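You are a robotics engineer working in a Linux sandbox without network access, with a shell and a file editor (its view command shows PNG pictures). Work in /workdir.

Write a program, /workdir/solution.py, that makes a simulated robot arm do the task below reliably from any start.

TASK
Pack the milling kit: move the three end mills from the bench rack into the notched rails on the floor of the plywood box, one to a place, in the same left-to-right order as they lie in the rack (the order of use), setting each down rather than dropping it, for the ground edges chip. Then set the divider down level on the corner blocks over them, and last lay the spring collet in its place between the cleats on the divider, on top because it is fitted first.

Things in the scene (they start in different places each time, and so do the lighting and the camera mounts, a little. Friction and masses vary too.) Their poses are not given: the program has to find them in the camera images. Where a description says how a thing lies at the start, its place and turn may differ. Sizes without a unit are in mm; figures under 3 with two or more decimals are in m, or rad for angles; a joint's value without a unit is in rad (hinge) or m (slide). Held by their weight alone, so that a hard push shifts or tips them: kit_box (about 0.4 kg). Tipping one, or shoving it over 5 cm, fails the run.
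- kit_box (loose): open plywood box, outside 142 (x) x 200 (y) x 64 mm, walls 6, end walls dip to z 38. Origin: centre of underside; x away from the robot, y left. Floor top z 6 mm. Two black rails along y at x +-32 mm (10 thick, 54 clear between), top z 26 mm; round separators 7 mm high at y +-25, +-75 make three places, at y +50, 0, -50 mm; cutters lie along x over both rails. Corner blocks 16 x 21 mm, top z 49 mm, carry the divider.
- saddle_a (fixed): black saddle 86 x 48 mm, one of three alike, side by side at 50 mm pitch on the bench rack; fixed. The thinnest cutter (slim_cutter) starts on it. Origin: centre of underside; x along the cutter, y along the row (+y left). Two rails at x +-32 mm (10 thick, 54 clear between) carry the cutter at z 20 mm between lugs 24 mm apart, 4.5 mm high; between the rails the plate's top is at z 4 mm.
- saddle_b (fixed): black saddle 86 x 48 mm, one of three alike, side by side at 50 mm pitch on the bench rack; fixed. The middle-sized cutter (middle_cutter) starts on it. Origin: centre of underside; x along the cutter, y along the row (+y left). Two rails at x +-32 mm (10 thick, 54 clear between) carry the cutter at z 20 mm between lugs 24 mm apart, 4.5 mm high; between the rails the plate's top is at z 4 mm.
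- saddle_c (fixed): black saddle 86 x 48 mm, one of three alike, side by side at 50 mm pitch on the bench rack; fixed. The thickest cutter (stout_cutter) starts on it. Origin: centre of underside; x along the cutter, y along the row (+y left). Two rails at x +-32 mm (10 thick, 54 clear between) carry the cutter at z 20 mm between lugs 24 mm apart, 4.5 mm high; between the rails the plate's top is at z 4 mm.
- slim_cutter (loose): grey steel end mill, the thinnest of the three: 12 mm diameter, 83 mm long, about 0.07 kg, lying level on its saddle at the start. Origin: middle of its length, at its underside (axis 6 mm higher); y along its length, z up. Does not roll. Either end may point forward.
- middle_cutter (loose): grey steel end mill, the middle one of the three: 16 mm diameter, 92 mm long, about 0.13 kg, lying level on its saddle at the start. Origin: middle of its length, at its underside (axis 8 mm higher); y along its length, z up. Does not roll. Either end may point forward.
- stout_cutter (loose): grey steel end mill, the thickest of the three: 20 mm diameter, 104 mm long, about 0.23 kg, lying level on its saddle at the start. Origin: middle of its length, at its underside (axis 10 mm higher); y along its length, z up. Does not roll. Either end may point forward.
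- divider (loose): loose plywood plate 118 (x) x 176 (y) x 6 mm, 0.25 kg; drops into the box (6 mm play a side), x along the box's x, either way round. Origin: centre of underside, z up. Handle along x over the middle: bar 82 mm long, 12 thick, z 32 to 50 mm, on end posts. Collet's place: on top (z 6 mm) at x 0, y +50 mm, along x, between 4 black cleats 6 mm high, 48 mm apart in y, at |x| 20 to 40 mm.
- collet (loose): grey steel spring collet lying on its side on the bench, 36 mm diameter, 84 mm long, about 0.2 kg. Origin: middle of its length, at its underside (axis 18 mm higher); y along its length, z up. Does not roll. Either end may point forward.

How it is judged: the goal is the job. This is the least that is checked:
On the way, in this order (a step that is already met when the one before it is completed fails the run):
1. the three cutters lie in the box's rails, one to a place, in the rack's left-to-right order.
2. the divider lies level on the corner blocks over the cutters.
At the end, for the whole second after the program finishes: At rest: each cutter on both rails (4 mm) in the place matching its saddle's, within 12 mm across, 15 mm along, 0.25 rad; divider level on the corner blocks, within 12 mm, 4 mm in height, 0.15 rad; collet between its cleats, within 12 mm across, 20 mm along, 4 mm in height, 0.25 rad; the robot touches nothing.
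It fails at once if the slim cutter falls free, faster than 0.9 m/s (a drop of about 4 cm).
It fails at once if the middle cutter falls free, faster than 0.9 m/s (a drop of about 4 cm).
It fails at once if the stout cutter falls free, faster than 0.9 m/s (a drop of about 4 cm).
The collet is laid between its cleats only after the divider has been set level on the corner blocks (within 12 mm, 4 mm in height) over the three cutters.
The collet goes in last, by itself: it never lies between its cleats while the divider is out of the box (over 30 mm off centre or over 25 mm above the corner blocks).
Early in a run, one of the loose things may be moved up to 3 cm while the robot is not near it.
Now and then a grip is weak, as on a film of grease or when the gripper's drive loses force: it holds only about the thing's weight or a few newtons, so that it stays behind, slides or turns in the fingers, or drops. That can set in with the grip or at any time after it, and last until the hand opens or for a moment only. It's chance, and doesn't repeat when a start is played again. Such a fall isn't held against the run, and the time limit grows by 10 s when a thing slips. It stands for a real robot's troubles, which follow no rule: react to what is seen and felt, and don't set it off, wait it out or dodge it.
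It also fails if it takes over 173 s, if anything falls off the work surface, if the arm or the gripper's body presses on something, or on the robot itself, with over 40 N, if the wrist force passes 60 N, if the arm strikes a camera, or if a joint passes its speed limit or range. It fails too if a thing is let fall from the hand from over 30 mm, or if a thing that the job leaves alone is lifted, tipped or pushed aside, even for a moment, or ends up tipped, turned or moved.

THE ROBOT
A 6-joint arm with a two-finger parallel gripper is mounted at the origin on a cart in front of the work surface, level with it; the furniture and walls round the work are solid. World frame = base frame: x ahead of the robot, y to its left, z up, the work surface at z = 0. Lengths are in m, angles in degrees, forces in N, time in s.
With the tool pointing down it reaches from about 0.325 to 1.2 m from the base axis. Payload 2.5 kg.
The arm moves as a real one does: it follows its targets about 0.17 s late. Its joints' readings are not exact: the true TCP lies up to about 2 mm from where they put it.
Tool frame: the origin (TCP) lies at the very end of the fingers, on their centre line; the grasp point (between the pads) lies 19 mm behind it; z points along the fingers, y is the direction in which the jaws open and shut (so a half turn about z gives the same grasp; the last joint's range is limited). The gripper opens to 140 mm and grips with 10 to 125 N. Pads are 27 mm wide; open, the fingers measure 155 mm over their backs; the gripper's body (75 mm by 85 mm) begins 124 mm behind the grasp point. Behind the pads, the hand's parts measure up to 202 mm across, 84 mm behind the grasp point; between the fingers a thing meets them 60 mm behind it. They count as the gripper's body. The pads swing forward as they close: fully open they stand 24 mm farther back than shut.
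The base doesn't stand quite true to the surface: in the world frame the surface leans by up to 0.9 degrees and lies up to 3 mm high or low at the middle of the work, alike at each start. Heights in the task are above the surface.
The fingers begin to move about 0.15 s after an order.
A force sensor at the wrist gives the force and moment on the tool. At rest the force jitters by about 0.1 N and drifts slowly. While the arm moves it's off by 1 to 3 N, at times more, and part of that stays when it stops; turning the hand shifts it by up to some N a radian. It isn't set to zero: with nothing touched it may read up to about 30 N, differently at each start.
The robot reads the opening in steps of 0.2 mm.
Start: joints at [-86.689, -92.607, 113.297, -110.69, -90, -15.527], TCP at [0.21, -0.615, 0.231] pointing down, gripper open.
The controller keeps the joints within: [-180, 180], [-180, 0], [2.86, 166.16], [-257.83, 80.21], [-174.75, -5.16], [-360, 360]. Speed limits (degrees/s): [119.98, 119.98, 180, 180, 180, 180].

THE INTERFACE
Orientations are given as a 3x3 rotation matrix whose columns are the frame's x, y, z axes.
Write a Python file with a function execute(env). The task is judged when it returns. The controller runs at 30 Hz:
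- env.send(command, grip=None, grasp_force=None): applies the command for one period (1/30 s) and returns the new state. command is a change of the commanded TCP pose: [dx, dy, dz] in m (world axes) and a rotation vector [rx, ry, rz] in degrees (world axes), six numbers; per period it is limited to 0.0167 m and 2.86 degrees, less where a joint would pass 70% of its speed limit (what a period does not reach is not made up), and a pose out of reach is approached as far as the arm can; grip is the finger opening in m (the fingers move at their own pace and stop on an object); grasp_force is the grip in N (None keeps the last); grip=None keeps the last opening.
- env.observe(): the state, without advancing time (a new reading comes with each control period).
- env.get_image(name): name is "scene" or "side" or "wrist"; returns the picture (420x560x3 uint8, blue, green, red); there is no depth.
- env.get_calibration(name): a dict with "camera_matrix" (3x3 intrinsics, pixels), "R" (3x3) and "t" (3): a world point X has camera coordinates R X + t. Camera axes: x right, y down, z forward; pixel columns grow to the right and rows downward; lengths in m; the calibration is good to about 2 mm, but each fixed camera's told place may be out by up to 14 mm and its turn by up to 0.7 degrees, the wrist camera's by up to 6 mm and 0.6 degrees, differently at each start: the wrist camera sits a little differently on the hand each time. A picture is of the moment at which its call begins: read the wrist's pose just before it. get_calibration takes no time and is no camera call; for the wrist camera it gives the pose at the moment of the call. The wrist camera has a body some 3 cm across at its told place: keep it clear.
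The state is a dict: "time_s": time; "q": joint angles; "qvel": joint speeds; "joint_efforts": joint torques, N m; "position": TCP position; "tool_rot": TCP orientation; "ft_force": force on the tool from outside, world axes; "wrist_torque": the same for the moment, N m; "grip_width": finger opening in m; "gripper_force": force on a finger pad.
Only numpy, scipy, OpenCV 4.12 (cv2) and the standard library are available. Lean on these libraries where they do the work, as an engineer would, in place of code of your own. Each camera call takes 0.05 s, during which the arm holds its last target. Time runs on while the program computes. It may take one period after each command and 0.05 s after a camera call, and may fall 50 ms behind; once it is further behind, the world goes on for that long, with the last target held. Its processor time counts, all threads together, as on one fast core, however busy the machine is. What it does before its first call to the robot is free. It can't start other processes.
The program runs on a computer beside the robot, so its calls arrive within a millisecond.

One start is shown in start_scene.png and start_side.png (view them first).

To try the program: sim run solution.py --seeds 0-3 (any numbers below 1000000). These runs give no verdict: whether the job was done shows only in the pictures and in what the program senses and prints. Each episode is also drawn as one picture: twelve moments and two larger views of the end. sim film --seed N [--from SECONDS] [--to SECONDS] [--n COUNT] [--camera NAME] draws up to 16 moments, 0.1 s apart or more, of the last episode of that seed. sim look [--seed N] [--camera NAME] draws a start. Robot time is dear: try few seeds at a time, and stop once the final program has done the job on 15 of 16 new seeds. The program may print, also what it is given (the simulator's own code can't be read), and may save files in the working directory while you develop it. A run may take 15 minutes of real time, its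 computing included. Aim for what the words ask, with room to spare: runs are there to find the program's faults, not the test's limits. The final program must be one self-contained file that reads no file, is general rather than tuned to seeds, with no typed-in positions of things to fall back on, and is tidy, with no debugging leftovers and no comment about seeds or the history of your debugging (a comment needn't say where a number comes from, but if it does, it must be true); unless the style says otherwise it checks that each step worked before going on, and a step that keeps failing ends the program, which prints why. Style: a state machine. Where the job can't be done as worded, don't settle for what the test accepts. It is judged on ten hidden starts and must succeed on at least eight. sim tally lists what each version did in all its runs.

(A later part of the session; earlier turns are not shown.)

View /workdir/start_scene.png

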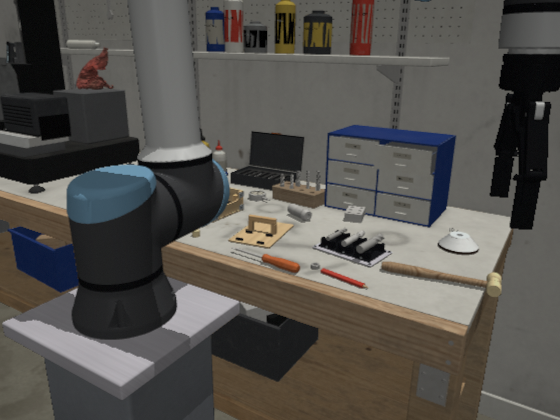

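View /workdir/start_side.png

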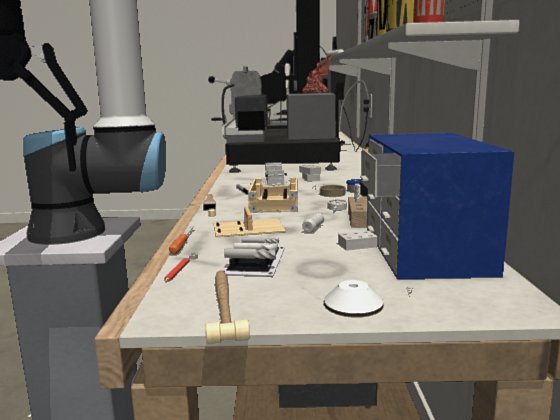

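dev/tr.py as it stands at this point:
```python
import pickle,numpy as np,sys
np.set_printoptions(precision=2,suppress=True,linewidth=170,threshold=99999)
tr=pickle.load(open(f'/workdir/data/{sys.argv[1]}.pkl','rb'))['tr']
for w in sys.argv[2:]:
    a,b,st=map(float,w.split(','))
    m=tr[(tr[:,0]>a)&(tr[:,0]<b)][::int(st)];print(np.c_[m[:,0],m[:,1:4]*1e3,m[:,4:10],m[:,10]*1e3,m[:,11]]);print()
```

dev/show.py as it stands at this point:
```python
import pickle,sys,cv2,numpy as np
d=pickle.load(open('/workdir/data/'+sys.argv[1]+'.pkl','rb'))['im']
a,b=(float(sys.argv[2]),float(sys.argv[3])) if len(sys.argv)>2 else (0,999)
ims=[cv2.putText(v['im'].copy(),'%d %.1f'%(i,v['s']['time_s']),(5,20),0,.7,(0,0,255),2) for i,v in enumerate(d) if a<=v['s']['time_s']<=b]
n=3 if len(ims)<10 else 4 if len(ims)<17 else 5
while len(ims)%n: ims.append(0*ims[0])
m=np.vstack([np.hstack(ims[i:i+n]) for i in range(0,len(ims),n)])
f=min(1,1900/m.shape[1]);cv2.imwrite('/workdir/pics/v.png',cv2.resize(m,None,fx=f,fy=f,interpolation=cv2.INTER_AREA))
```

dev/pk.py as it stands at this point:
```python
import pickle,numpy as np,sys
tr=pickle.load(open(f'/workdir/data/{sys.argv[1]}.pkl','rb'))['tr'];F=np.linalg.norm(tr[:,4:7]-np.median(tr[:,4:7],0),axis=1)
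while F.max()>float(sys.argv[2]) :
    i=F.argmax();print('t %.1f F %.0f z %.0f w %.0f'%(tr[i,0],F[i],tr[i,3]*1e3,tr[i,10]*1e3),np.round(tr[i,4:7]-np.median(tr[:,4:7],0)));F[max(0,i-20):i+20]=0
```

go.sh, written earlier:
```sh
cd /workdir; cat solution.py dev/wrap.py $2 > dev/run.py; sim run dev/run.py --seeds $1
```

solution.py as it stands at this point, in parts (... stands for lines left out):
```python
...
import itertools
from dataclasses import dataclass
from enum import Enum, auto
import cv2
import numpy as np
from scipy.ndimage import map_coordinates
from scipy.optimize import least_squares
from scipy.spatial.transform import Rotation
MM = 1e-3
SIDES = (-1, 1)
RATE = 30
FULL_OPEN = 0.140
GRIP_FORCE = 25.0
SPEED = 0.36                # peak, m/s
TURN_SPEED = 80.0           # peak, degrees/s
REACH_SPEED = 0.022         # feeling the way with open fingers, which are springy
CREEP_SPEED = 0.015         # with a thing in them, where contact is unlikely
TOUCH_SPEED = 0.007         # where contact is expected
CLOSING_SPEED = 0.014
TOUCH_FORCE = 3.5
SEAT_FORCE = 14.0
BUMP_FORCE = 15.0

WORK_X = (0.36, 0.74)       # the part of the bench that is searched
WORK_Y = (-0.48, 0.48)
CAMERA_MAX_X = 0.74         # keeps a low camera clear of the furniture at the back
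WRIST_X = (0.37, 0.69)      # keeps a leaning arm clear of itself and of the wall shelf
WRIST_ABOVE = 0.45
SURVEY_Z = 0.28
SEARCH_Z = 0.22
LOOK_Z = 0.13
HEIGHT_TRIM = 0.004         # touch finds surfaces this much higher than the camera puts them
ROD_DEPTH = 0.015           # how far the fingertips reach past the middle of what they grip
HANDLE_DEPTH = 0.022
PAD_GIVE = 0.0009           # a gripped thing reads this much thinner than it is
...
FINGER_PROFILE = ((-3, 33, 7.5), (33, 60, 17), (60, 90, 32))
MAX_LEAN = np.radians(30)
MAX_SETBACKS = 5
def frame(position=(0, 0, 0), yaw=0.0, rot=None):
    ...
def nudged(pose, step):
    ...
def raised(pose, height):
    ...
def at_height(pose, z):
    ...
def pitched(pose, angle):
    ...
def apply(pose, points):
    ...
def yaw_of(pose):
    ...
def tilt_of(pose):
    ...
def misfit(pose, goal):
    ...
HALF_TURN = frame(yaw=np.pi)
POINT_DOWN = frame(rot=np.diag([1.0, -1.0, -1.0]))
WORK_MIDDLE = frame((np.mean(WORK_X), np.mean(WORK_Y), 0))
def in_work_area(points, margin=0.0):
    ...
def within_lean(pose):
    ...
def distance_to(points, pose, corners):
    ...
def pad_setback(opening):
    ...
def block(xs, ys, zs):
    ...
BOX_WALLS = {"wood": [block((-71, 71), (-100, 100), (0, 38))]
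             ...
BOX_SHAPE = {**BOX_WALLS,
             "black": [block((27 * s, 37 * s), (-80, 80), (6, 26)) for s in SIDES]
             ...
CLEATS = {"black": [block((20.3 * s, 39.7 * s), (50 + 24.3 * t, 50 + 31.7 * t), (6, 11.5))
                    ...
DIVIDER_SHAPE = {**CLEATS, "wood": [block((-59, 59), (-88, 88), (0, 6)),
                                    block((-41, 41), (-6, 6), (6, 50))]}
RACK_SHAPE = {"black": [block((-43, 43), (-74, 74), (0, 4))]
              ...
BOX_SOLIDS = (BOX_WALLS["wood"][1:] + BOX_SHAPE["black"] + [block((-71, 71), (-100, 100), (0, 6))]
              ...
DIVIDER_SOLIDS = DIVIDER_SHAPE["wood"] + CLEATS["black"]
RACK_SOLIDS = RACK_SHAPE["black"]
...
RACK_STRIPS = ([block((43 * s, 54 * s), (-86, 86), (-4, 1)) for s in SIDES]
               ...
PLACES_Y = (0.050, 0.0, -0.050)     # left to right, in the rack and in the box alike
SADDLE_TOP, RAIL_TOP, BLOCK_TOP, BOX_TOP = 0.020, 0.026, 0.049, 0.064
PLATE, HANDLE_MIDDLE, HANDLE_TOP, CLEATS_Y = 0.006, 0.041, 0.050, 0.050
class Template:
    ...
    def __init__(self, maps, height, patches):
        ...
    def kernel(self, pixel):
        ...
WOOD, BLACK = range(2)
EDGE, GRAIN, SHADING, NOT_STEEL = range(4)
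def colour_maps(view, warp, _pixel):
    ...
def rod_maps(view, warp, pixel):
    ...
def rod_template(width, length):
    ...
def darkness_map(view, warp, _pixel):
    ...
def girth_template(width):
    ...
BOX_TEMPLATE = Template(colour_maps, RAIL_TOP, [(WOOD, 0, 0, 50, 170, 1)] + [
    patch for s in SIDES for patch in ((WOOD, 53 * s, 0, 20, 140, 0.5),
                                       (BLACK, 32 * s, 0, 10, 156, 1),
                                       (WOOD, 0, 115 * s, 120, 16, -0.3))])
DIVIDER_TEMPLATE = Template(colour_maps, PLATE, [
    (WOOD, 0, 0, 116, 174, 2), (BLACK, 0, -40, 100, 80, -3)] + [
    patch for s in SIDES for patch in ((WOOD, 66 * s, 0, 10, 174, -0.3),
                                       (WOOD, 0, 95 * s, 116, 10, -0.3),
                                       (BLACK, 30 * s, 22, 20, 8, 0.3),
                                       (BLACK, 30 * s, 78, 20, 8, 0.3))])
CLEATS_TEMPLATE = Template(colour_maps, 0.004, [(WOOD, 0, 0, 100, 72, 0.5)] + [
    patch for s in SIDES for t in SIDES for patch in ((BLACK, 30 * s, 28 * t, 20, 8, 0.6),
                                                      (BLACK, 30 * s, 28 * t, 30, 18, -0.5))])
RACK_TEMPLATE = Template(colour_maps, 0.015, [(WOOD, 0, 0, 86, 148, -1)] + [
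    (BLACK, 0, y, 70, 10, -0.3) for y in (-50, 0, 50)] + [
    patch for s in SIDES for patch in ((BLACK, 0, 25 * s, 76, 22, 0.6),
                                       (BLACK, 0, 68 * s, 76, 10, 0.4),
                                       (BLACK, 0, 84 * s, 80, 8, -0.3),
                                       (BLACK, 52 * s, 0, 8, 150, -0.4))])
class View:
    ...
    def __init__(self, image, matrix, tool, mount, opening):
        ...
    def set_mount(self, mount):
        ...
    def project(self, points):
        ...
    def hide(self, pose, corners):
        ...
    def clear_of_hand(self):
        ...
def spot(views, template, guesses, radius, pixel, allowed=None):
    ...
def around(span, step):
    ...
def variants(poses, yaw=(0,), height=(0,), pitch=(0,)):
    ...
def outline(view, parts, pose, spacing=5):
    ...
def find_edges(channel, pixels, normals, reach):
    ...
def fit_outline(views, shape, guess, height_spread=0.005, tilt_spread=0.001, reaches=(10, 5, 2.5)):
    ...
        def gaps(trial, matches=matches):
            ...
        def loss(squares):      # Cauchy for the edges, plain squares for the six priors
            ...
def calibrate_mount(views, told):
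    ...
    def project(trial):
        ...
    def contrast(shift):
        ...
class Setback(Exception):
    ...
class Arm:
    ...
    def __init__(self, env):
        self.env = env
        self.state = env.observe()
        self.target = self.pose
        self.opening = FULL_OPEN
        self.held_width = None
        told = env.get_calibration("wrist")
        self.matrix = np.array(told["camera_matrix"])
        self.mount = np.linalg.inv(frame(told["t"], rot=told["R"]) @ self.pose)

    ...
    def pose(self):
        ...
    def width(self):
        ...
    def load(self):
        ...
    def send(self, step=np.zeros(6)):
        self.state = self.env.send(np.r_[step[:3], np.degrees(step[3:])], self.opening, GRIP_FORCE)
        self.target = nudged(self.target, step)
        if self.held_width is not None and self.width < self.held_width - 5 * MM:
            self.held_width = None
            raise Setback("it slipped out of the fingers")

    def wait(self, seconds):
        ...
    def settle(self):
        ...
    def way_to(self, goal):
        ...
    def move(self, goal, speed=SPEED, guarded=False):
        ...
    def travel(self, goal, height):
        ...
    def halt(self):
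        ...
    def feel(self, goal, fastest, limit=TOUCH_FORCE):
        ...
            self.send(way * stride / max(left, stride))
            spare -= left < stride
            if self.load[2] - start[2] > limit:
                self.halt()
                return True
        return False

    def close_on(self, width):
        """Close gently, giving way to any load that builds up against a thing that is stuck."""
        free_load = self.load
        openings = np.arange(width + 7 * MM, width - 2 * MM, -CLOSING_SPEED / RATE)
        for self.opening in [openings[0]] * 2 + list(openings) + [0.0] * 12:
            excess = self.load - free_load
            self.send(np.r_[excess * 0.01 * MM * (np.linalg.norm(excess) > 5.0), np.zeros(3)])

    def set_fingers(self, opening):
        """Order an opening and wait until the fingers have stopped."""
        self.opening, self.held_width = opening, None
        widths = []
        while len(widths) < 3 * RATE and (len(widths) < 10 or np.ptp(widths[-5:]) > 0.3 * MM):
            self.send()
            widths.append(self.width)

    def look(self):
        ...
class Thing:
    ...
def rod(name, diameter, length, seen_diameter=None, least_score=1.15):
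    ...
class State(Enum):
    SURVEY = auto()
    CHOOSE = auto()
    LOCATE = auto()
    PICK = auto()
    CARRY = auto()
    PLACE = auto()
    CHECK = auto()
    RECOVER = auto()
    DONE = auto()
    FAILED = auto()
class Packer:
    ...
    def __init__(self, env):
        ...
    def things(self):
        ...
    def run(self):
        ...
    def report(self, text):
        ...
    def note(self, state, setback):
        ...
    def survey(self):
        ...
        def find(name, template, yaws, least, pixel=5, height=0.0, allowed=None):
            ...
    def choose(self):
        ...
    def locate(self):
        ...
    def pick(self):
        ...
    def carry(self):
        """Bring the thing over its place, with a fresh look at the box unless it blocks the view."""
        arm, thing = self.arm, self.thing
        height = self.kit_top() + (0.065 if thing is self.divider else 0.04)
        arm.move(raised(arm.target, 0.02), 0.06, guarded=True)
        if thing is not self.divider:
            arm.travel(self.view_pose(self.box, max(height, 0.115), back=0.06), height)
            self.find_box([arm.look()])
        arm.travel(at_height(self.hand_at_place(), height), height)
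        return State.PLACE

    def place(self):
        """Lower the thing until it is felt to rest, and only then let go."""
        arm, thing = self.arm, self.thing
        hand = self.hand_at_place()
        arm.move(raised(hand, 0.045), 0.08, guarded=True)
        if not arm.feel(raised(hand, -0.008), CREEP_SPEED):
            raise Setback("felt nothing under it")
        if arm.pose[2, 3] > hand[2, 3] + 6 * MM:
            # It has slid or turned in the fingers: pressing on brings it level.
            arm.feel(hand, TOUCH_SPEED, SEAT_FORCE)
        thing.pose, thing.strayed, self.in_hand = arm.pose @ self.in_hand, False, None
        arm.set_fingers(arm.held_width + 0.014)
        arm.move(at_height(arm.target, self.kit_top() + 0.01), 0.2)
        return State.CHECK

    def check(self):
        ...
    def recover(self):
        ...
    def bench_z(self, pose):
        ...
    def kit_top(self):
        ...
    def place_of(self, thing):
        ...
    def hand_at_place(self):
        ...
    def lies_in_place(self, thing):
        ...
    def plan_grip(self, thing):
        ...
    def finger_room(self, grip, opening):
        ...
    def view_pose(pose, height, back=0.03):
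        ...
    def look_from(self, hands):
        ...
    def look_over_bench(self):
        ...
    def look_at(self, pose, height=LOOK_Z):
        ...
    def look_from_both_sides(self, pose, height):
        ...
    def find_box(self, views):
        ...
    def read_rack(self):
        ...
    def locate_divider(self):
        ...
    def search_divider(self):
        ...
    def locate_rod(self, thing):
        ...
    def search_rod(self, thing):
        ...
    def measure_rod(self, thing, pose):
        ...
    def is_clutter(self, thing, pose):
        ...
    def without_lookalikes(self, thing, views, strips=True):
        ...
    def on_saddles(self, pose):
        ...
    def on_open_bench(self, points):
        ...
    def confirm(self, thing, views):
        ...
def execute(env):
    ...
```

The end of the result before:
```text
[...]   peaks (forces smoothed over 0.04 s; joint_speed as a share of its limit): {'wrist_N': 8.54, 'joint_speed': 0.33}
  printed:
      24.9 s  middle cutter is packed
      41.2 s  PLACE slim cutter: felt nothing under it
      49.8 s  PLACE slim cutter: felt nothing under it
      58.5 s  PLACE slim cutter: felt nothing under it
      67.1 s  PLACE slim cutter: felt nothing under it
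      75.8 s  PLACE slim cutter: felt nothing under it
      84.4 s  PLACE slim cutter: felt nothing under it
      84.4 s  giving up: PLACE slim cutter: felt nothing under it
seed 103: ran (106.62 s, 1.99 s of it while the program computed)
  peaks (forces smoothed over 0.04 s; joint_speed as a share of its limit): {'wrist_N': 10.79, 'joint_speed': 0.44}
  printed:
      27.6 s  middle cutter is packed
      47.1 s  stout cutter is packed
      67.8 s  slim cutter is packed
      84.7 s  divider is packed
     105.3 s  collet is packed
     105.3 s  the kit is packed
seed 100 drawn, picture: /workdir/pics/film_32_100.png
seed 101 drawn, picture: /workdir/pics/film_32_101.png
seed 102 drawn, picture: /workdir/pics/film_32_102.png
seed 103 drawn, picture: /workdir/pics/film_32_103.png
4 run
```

```bash
cd /workdir; sim film --seed 102 --from 33 --to 50 --n 12 --camera wrist
```

View /workdir/pics/film_32_101.png

```text
picture: /workdir/pics/part_1_102.png
```

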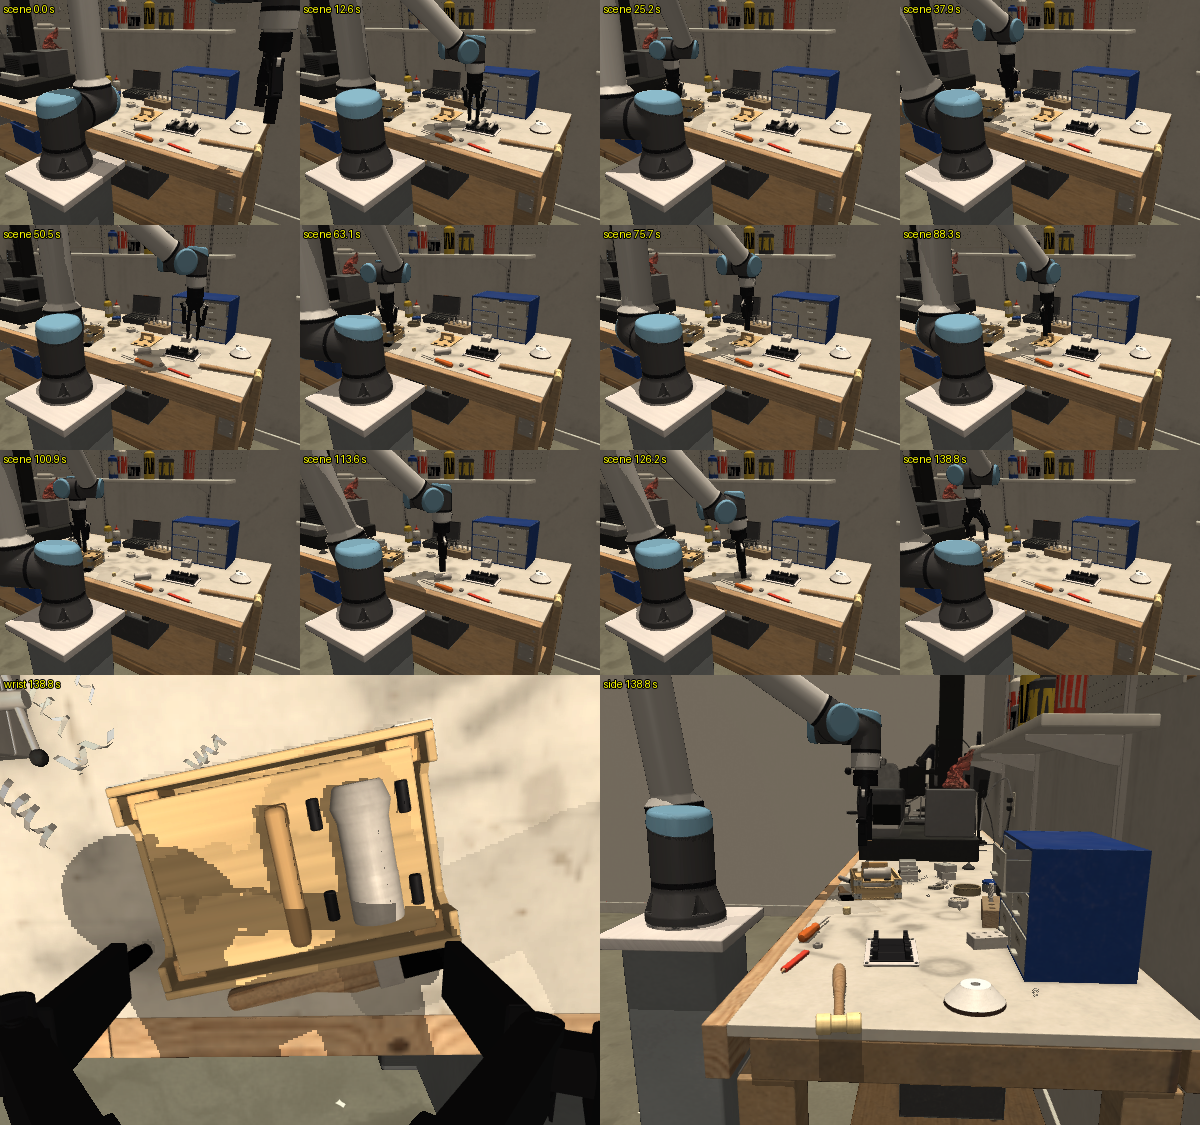

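View /workdir/pics/part_1_102.png

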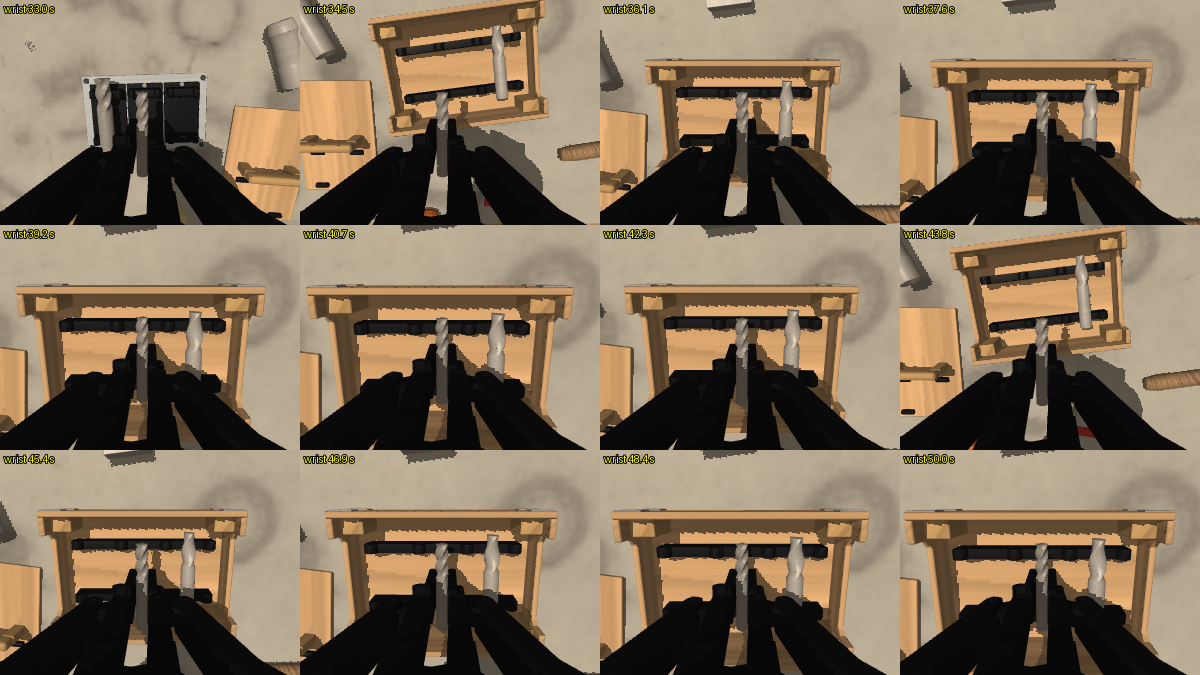

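```bash
cd /workdir; python3 - <<'E'
s=open('solution.py').read()
a='''        if not arm.feel(raised(hand, -0.008), CREEP_SPEED):
            raise Setback("felt nothing under it")
'''
assert a in s
s=s.replace(a,'''        if not arm.feel(raised(hand, -0.008), CREEP_SPEED):
            # Past its resting height with no push: a weak grip has let it ride up the pads.
            self.report(f"{thing.name} gave way in the fingers as it was set down")
''')
s=s.replace('"""Lower the thing until it is felt to rest, and only then let go."""','"""Lower the thing until it rests, and only then let go."""')
s=s.replace('''        for self.opening in [openings[0]] * 2 + list(openings) + [0.0] * 12:
''','''        for opening in [openings[0]] * 2 + list(openings) + [0.0] * 12:
            self.opening = opening
''')
open('solution.py','w').write(s)
E
sim run solution.py --seeds 104-111 | grep -v "cutter is packed\|divider is packed\|collet is packed"
```

```text
seed 104: ran (98.72 s, 1.82 s of it while the program computed)
  peaks (forces smoothed over 0.04 s; joint_speed as a share of its limit): {'wrist_N': 11.42, 'joint_speed': 0.54}
  printed:
      97.4 s  the kit is packed
seed 105: ran (100.31 s, 1.84 s of it while the program computed)
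  peaks (forces smoothed over 0.04 s; joint_speed as a share of its limit): {'wrist_N': 10.28, 'joint_speed': 0.56}
  printed:
      99.0 s  the kit is packed
seed 106: ran (101.9 s, 1.9 s of it while the program computed)
  peaks (forces smoothed over 0.04 s; joint_speed as a share of its limit): {'wrist_N': 11.68, 'joint_speed': 0.43}
  printed:
     100.5 s  the kit is packed
seed 107: ran (100.98 s, 1.95 s of it while the program computed)
  peaks (forces smoothed over 0.04 s; joint_speed as a share of its limit): {'wrist_N': 12.08, 'joint_speed': 0.62}
  printed:
      99.6 s  the kit is packed
seed 108: ran (101.09 s, 2.16 s of it while the program computed)
  peaks (forces smoothed over 0.04 s; joint_speed as a share of its limit): {'wrist_N': 10.66, 'joint_speed': 0.53}
  printed:
      99.7 s  the kit is packed
seed 109: ran (74.7 s, 2.13 s of it while the program computed)
  peaks (forces smoothed over 0.04 s; joint_speed as a share of its limit): {'wrist_N': 51.68, 'joint_speed': 0.42}
  printed:
      69.2 s  CARRY divider: bumped into something
      70.1 s  CARRY divider: bumped into something
      70.9 s  CARRY divider: bumped into something
      71.7 s  CARRY divider: bumped into something
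      72.6 s  CARRY divider: bumped into something
      73.4 s  CARRY divider: bumped into something
      73.4 s  giving up: CARRY divider: bumped into something
seed 110: ran (119.4 s, 3.12 s of it while the program computed)
  peaks (forces smoothed over 0.04 s; joint_speed as a share of its limit): {'wrist_N': 18.03, 'joint_speed': 0.43}
  printed:
      94.8 s  CARRY collet: it slipped out of the fingers
     118.0 s  the kit is packed
seed 111: ran (109.32 s, 2.22 s of it while the program computed)
  peaks (forces smoothed over 0.04 s; joint_speed as a share of its limit): {'wrist_N': 16.78, 'joint_speed': 0.63}
  printed:
     108.0 s  the kit is packed
seed 104 drawn, picture: /workdir/pics/film_40_104.png
seed 105 drawn, picture: /workdir/pics/film_40_105.png
seed 106 drawn, picture: /workdir/pics/film_40_106.png
seed 107 drawn, picture: /workdir/pics/film_40_107.png
seed 108 drawn, picture: /workdir/pics/film_40_108.png
seed 109 drawn, picture: /workdir/pics/film_40_109.png
seed 110 drawn, picture: /workdir/pics/film_40_110.png
seed 111 drawn, picture: /workdir/pics/film_40_111.png
8 run
```

```bash
cd /workdir; sim film --seed 109 --from 60 --to 74 --n 6 --camera wrist
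```

View /workdir/pics/film_40_109.png

```text
picture: /workdir/pics/part_2_109.png
```

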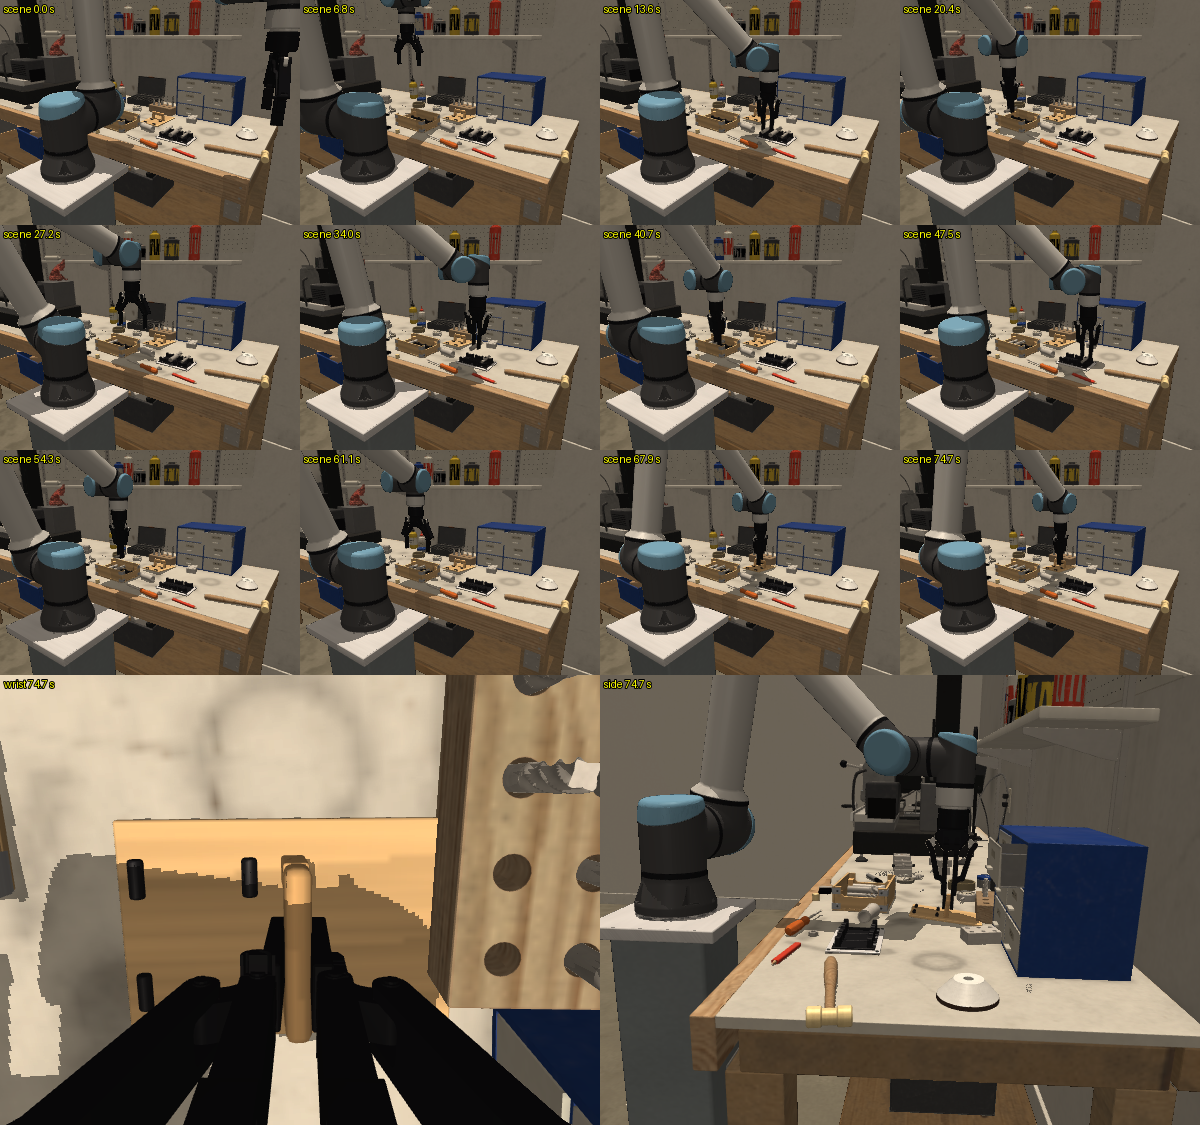

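```bash
cd /workdir; cat > dev/h.py <<'E'

def hook(P,env):
    def choose():
        P.thing=P.divider
        if P.divider.setbacks>1 or P.divider.packed: return State.DONE
        return State.LOCATE
    P.choose=choose
    rec=P.recover
    P.recover=lambda: State.DONE if P.divider.setbacks>1 else rec()
E
bash dev/go.sh 109 dev/h.py; k=$(ls -t data/*.log | head -1 | xargs basename | cut -d. -f1); grep "fit\|px5" data/$k.log; python3 dev/tr.py $k 15.5,19.5,2; python3 dev/show.py $k
```

View /workdir/pics/v.png

```text
seed 109: ran (20.0 s, 1.92 s of it while the program computed)
  peaks (forces smoothed over 0.04 s; joint_speed as a share of its limit): {'wrist_N': 50.1, 'joint_speed': 0.42}
  printed:
      17.9 s  CARRY divider: bumped into something
      18.7 s  CARRY divider: bumped into something
      18.7 s  the kit is packed
    log r25432_0
seed 109 drawn, picture: /workdir/pics/film_41_109.png
1 run
   5.5 spot n11 r0.48 px5 -> 3.43 [460. 155.   0.] yaw 0.0 tilt 0.0
   5.5 spot n11 r0.48 px5 -> 1.32 [ 475. -195.    0.] yaw 0.0 tilt 0.0
   5.5 spot n46 r0.48 px5 -> 2.13 [641.6  10.5   0. ] yaw 84.0 tilt 0.0
  10.0 fit -> 0.84 [ 472.3 -194.6    3.3] yaw -0.1 tilt 0.0
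  11.5 fit -> 0.75 [668.7  18.4   5.7] yaw 85.1 tilt 0.0
[[ 15.53 668.67  18.4   25.4   -3.12   2.05  -8.22  -0.14  -0.23  -0.03  35.95   0.  ]
 [ 15.6  668.71  18.41  24.95  -2.86   2.2   -7.92  -0.11  -0.24  -0.02  35.95   0.  ]
 [ 15.67 668.66  18.42  24.46  -3.06   2.5   -8.14  -0.13  -0.24  -0.01  35.95   0.  ]
 [ 15.73 668.67  18.4   24.    -3.01   2.25  -8.06  -0.13  -0.24  -0.02  35.95   0.  ]
 [ 15.8  668.66  18.39  23.53  -3.06   2.14  -8.22  -0.13  -0.24  -0.01  35.95   0.  ]
 [ 15.87 668.69  18.39  23.08  -3.09   2.23  -8.05  -0.14  -0.25  -0.01  35.95   0.  ]
 [ 15.93 668.66  18.41  22.67  -2.98   2.32  -8.15  -0.12  -0.24  -0.02  35.95   0.  ]
 [ 16.   668.64  18.42  22.44  -3.12   2.26  -8.16  -0.13  -0.24  -0.02  35.95   0.  ]
 [ 16.07 668.67  18.39  22.37  -3.07   2.16  -8.19  -0.13  -0.25  -0.01  35.95   0.  ]
 [ 16.13 668.65  18.41  22.44  -3.02   2.26  -8.36  -0.13  -0.24  -0.02  35.95   0.  ]
 [ 16.2  668.63  18.41  22.83  -3.29   2.23  -8.45  -0.13  -0.25  -0.01  35.95   0.  ]
 [ 16.27 668.66  18.43  23.48  -2.87   2.44  -8.23  -0.13  -0.25  -0.02  35.95   0.  ]
 [ 16.33 668.69  18.4   24.03  -3.05   2.39  -8.32  -0.13  -0.25  -0.02  35.95   0.  ]
 [ 16.4  668.71  18.4   24.37  -3.3    2.26  -8.17  -0.13  -0.25  -0.01  33.66   0.  ]
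 [ 16.47 668.7   18.38  24.52  -3.02   2.19  -8.43  -0.14  -0.34  -0.02  19.92   0.27]
 [ 16.53 669.08  18.38  24.72   6.06   1.85 -16.3   -0.27  -3.27   0.04  18.32   4.67]
 [ 16.6  669.34  18.33  24.76  10.39   1.71 -19.68  -0.3   -4.66   0.06  17.63   6.76]
 [ 16.67 669.68  18.28  24.78  13.22   1.69 -21.05  -0.3   -5.57   0.09  16.72   8.12]
 [ 16.73 670.07  18.25  24.76  14.64   1.84 -20.32  -0.28  -5.97   0.09  15.8    8.72]
 [ 16.8  670.5   18.22  24.72  14.62   1.88 -18.55  -0.23  -6.04   0.08  14.88   8.77]
 [ 16.87 670.96  18.16  24.62  14.07   1.83 -16.34  -0.2   -5.88   0.09  13.97   8.53]
 [ 16.93 671.42  18.15  24.57  13.41   1.96 -14.06  -0.18  -5.68   0.09  13.05   8.32]
 [ 17.   671.7   18.09  24.44   4.83   2.51  -3.18   0.03  -2.56   0.14  12.37  17.34]
 [ 17.07 671.79  18.11  24.39  -1.45   2.6    3.51   0.06  -0.42   0.16  11.91  24.33]
 [ 17.13 671.8   18.12  24.31  -4.11   2.39   5.55  -0.02   0.48   0.15  11.91  24.25]
 [ 17.2  671.81  18.12  24.35  -3.8    1.85   3.36  -0.17   0.39   0.15  11.91  24.25]
 [ 17.27 671.84  18.09  24.43  -1.71   1.38  -0.92  -0.32  -0.33   0.15  11.91  24.25]
 [ 17.33 671.81  18.13  24.47   0.89   1.14  -5.41  -0.43  -1.2    0.17  11.91  24.24]
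 [ 17.4  671.81  18.16  24.55   2.73   0.94  -8.56  -0.49  -1.83   0.16  11.91  24.24]
 [ 17.47 671.81  18.12  24.63   4.76   0.75 -12.66  -0.57  -2.55   0.17  11.91  24.24]
 [ 17.53 671.67  18.14  24.88  13.92  -0.6  -30.29  -1.    -5.7    0.18  11.91  24.23]
 [ 17.6  671.52  18.23  25.35  27.26  -2.38 -54.23  -1.58 -10.17   0.19  11.91  24.49]
 [ 17.67 671.72  18.14  25.2   16.1   -0.11 -32.18  -0.81  -6.29   0.18  11.91  25.37]
 [ 17.73 671.85  18.11  25.05   7.86   1.09 -19.9   -0.43  -3.48   0.17  11.68  25.69]
 [ 17.8  671.91  18.09  24.95   4.42   1.21 -15.41  -0.35  -2.36   0.17  11.68  25.73]
 [ 17.87 671.86  18.1   24.89   3.29   1.26 -13.98  -0.35  -1.91   0.15  11.68  25.71]
 [ 17.93 671.88  18.08  24.89   2.66   1.42 -13.24  -0.34  -1.67   0.16  11.68  25.68]
 [ 18.   671.91  18.07  24.84   1.3    1.62 -11.98  -0.27  -1.22   0.16  11.68  25.68]
 [ 18.07 671.91  18.08  24.83   0.59   1.54 -11.31  -0.27  -0.99   0.16  11.68  25.67]
 [ 18.13 671.89  18.07  24.81   0.34   1.59 -11.09  -0.24  -0.89   0.15  11.68  25.65]
 [ 18.2  671.93  18.05  24.84   0.26   1.54 -10.98  -0.26  -0.85   0.16  11.68  25.64]
 [ 18.27 671.9   18.04  24.82   0.27   1.47 -11.45  -0.27  -0.91   0.16  11.68  25.6 ]
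 [ 18.33 671.9   18.09  24.98   5.02   0.79 -20.28  -0.5   -2.51   0.16  11.68  25.18]
 [ 18.4  671.74  18.1   25.36  19.95  -1.5  -48.56  -1.23  -7.64   0.18  11.68  24.62]
 [ 18.47 671.74  18.11  25.45  22.62  -1.4  -47.22  -1.21  -8.45   0.18  11.68  25.57]
 [ 18.53 671.9   18.06  25.21  10.93   0.49 -26.8   -0.59  -4.5    0.17  11.68  26.12]
 [ 18.6  671.89  18.11  25.07   5.98   1.14 -19.31  -0.42  -2.87   0.17  11.68  26.26]
 [ 18.67 671.95  18.05  25.02   4.23   1.08 -16.76  -0.39  -2.24   0.16  11.68  26.24]]
```

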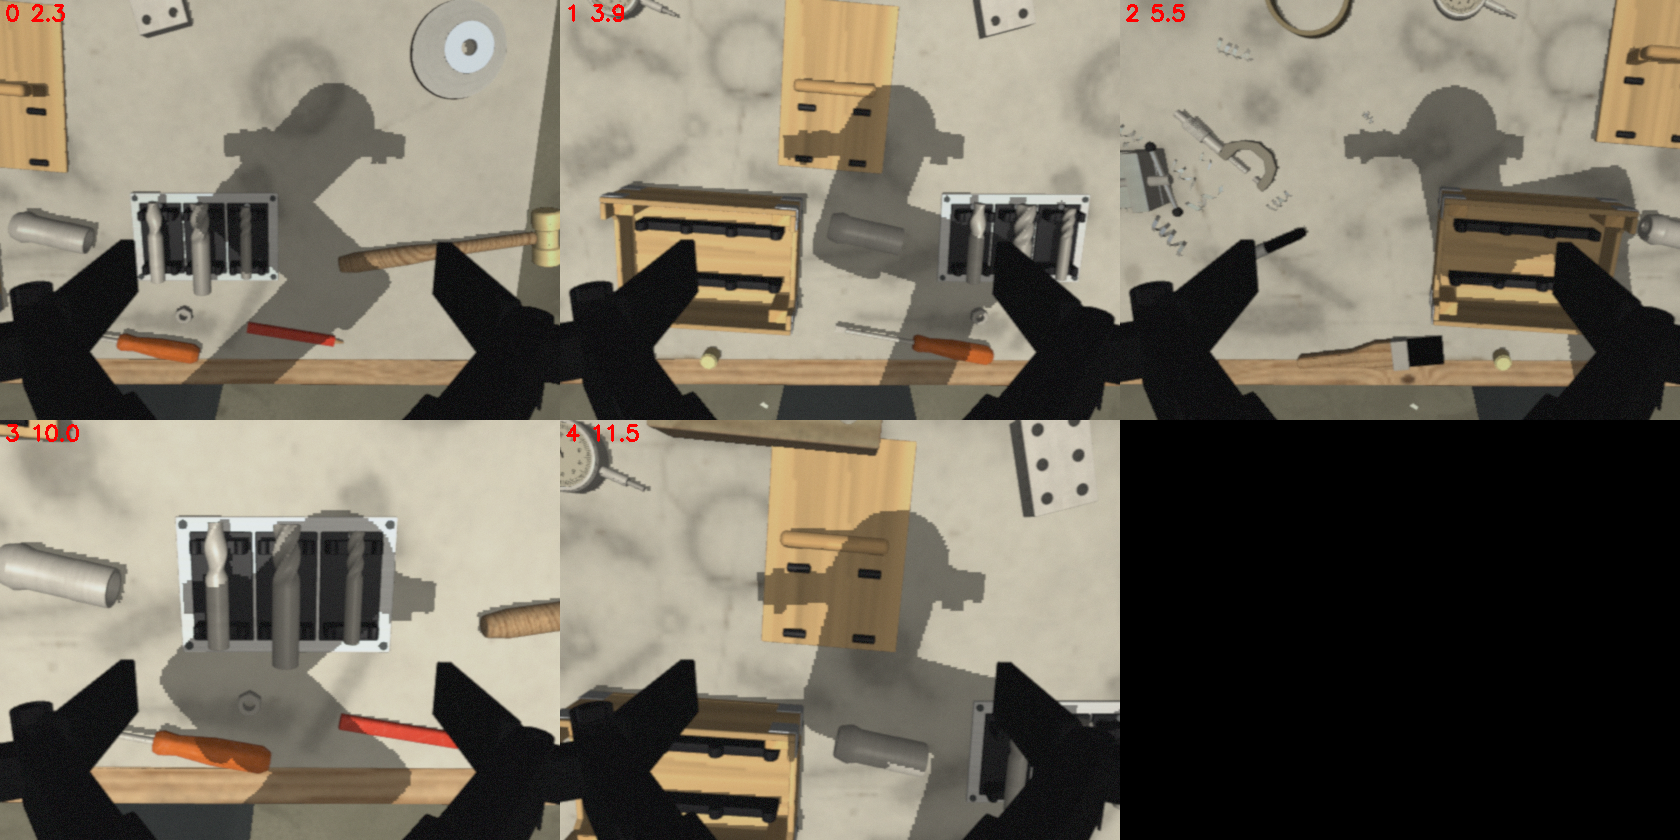

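```bash
cd /workdir; python3 - <<'E'
s=open('solution.py').read()
def rep(a,b,n=1):
    global s
    assert s.count(a)>=1,a
    s=s.replace(a,b)
def cut(a,b,new):
    global s
    i=s.index(a);j=s.index(b,i);s=s[:i]+new+s[j:]
cut("    def close_on(","    def set_fingers(",'''    def give_way(self, shift=np.zeros(3)):
        """One period's shift, yielding to any load beyond the empty hand's. Returns that load."""
        excess = self.load - self.empty_load
        strain = np.linalg.norm(excess)
        self.send(np.r_[shift + excess * COMPLIANCE * (strain > 5.0), np.zeros(3)])
        return strain

    def close_on(self, width):
        """Close gently, in case the thing is stuck and cannot come to the middle."""
        self.empty_load = self.load
        openings = np.arange(width + 7 * MM, width - 2 * MM, -CLOSING_SPEED / RATE)
        for opening in [openings[0]] * 2 + list(openings) + [0.0] * 12:
            self.opening = opening
            self.give_way()

    def ease(self, shift, limit):
        """Shift a held thing slowly and yieldingly. Returns whether the load kept in the limit."""
        count = int(np.linalg.norm(shift) / EASE_SPEED * RATE)
        for _ in range(count):
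            if self.give_way(np.array(shift) / count) > limit:
                self.halt()
                return False
        return True

''')
rep("        self.held_width = None\n        told","        self.held_width, self.empty_load = None, self.load\n        told")
rep("CLOSING_SPEED = 0.014\n","CLOSING_SPEED = 0.014\nEASE_SPEED = 0.009          # shifting a thing that may be caught\nCOMPLIANCE = 1e-5           # m per N and period\n")
rep("BUMP_FORCE = 15.0\n","BUMP_FORCE = 15.0\nPULL_FORCE = 40.0\n")
rep('''        arm.move(raised(arm.target, 0.02), 0.06, guarded=True)
''','''        if not arm.ease((0, 0, 0.005), BUMP_FORCE):
            to_open_bench = np.sign(WORK_MIDDLE[0, 3] - arm.pose[0, 3])
            arm.ease((0.025 * to_open_bench, 0, 0), PULL_FORCE)
            raise Setback("it was caught on something")
        arm.move(raised(arm.target, 0.015), 0.05, guarded=True)
''')
open('solution.py','w').write(s)
E
sed -i 's/setbacks>1/setbacks>4/g' dev/h.py; bash dev/go.sh 109 dev/h.py;  k=$(ls -t data/*.log | head -1 | xargs basename | cut -d. -f1); grep DBG data/$k.log; python3 dev/tr.py $k 17,23,4; python3 dev/pk.py $k 12
```

```text
seed 109: ran (35.94 s, 1.36 s of it while the program computed)
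  peaks (forces smoothed over 0.04 s; joint_speed as a share of its limit): {'wrist_N': 30.11, 'joint_speed': 0.42}
  printed:
      20.1 s  CARRY divider: it was caught on something
      23.7 s  CARRY divider: it was caught on something
      27.4 s  CARRY divider: it was caught on something
      31.0 s  CARRY divider: it was caught on something
      34.6 s  CARRY divider: it was caught on something
      34.6 s  the kit is packed
    log r25432_1
seed 109 drawn, picture: /workdir/pics/film_42_109.png
1 run
[[ 17.01 671.73  18.1   24.92  11.63   0.05 -25.88  -0.8   -4.87   0.18  11.91  24.23]
 [ 17.14 671.84  18.09  24.96   7.9    0.8  -20.9   -0.51  -3.61   0.19  11.91  24.75]
 [ 17.27 671.91  18.04  24.87   3.67   1.37 -14.84  -0.35  -2.13   0.19  11.91  24.93]
 [ 17.41 671.93  18.03  24.88   3.21   1.41 -14.17  -0.34  -1.97   0.17  11.91  24.93]
 [ 17.54 671.77  17.99  24.87   8.74   1.53 -18.23  -0.32  -3.92   0.19  11.91  25.2 ]
 [ 17.68 671.65  18.01  24.86  15.82   2.54 -21.8    0.02  -6.25   0.2   11.91  25.82]
 [ 17.81 671.54  17.94  24.74  18.13   3.6  -19.6    0.4   -7.07   0.21  11.91  26.43]
 [ 17.94 671.47  17.96  24.63  18.07   4.3  -14.92   0.64  -7.01   0.21  11.91  26.81]
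 [ 18.07 671.4   17.98  24.53  18.74   4.47 -12.74   0.68  -7.24   0.21  11.91  27.1 ]
 [ 18.21 671.32  17.93  24.46  20.77   4.32 -12.95   0.58  -7.93   0.22  11.91  27.33]
 [ 18.34 671.24  17.97  24.43  22.66   3.86 -13.12   0.47  -8.55   0.23  11.91  27.58]
 [ 18.48 671.25  17.97  24.42  23.39   3.78 -12.23   0.41  -8.83   0.24  11.91  27.78]
 [ 18.61 671.22  18.02  24.37  23.6    3.62 -11.1    0.39  -8.91   0.23  11.91  27.92]
 [ 18.74 671.18  18.02  24.32  24.17   3.48 -10.37   0.36  -9.06   0.23  11.91  28.04]
 [ 18.88 671.12  18.04  24.29  24.77   3.43 -10.19   0.31  -9.3    0.23  11.91  28.14]
 [ 19.01 671.1   18.07  24.26  25.47   3.24 -10.32   0.28  -9.48   0.23  11.91  28.23]
 [ 19.14 671.11  18.06  24.27  25.74   3.28  -9.88   0.25  -9.6    0.24  11.91  28.31]
 [ 19.27 671.11  18.09  24.24  25.96   3.2   -9.41   0.24  -9.64   0.23  11.91  28.37]
 [ 19.41 671.13  18.09  24.27  26.05   3.18  -9.17   0.22  -9.7    0.24  11.91  28.41]
 [ 19.54 671.05  18.11  24.21  26.44   3.05  -9.13   0.17  -9.8    0.24  11.91  28.45]
 [ 19.68 671.05  18.11  24.2   26.57   2.78  -9.21   0.1   -9.88   0.24  11.91  28.49]
 [ 19.81 671.06  18.1   24.21  26.59   2.7   -9.06   0.07  -9.91   0.24  11.91  28.51]
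 [ 19.94 671.08  18.12  24.21  26.69   2.65  -8.88   0.04  -9.93   0.24  11.91  28.54]
 [ 20.07 671.05  18.1   24.17  26.68   2.62  -8.9    0.02  -9.96   0.24  11.91  28.56]
 [ 20.21 671.34  18.08  24.36  19.83   3.12 -12.02   0.22  -7.56   0.22  11.91  27.63]
 [ 20.34 671.76  18.08  24.56   8.4    3.04 -10.84   0.24  -3.71   0.2   11.91  27.12]
 [ 20.48 671.86  18.07  24.59   5.75   3.05  -9.89   0.23  -2.79   0.2   11.91  27.17]
 [ 20.61 671.9   18.07  24.79   9.64   1.92 -19.55  -0.11  -4.13   0.2   11.91  26.75]
 [ 20.74 671.97  18.1   24.97  10.59   1.32 -23.65  -0.38  -4.4    0.18  11.91  26.73]
 [ 20.88 672.08  18.08  24.87   3.94   1.79 -14.48  -0.24  -2.12   0.18  11.91  27.01]
 [ 21.01 672.07  18.08  24.82   2.76   1.77 -13.32  -0.26  -1.73   0.19  11.91  27.01]
 [ 21.14 671.98  18.    24.84   7.13   1.59 -16.48  -0.3   -3.19   0.19  11.91  27.15]
 [ 21.27 671.83  17.99  24.85  15.04   2.14 -21.65  -0.11  -5.85   0.2   11.91  27.7 ]
 [ 21.41 671.69  17.99  24.74  18.42   3.44 -20.87   0.31  -7.01   0.22  11.91  28.34]
 [ 21.54 671.66  17.94  24.65  18.05   4.28 -15.82   0.6   -6.91   0.22  11.91  28.78]
 [ 21.68 671.6   17.96  24.53  18.31   4.42 -12.63   0.69  -6.99   0.22  11.91  29.08]
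 [ 21.81 671.51  17.99  24.45  20.28   4.34 -12.79   0.62  -7.66   0.24  11.91  29.31]
 [ 21.94 671.43  18.    24.44  22.57   4.03 -13.29   0.49  -8.39   0.23  11.91  29.55]
 [ 22.07 671.43  18.    24.41  23.35   3.69 -12.55   0.43  -8.69   0.24  11.91  29.77]
 [ 22.21 671.38  18.    24.35  23.55   3.69 -11.14   0.41  -8.76   0.24  11.91  29.92]
 [ 22.34 671.32  18.01  24.29  24.02   3.53 -10.45   0.38  -8.9    0.25  11.91  30.03]
 [ 22.48 671.32  18.06  24.27  24.66   3.36 -10.34   0.32  -9.14   0.25  11.91  30.14]
 [ 22.61 671.29  18.08  24.26  25.32   3.31 -10.29   0.29  -9.36   0.24  11.91  30.23]
 [ 22.74 671.28  18.07  24.23  25.61   3.25  -9.9    0.27  -9.45   0.24  11.91  30.31]
 [ 22.88 671.27  18.09  24.22  25.91   3.19  -9.55   0.26  -9.53   0.25  11.91  30.37]]

t 17.1 F 23 z 25 w 12 [  8.  -3. -21.]
t 31.6 F 22 z 25 w 12 [  9.  -2. -20.]
t 28.0 F 21 z 25 w 12 [  9.  -2. -20.]
t 24.3 F 21 z 25 w 12 [  8.  -2. -20.]
t 34.6 F 21 z 24 w 12 [21. -0.  0.]
t 20.1 F 21 z 24 w 12 [21.  0.  0.]
t 27.2 F 21 z 24 w 12 [21.  0.  0.]
t 23.6 F 21 z 24 w 12 [21.  0.  0.]
t 30.7 F 21 z 24 w 12 [21.  0.  0.]
t 33.9 F 20 z 24 w 12 [20.  1. -0.]
t 19.4 F 20 z 24 w 12 [20.  1.  0.]
t 22.9 F 20 z 24 w 12 [20.  1. -0.]
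t 26.5 F 20 z 24 w 12 [20.  1. -0.]
t 30.0 F 20 z 24 w 12 [20.  1. -1.]
t 18.7 F 18 z 24 w 12 [18.  1. -1.]
t 33.2 F 18 z 24 w 12 [18.  1. -1.]
t 25.8 F 18 z 24 w 12 [18.  1. -2.]
t 29.3 F 18 z 24 w 12 [18.  1. -4.]
t 22.1 F 18 z 24 w 12 [18.  1. -3.]
t 25.0 F 18 z 25 w 12 [ 13.   0. -12.]
t 21.4 F 18 z 25 w 12 [ 12.   0. -12.]
t 32.3 F 17 z 25 w 12 [ 13.   1. -12.]
t 17.7 F 17 z 25 w 12 [ 12.   1. -12.]
t 16.2 F 15 z 25 w 16 [  9.  -1. -12.]
t 4.5 F 12 z 280 w 140 [-12.  -0.   0.]
```

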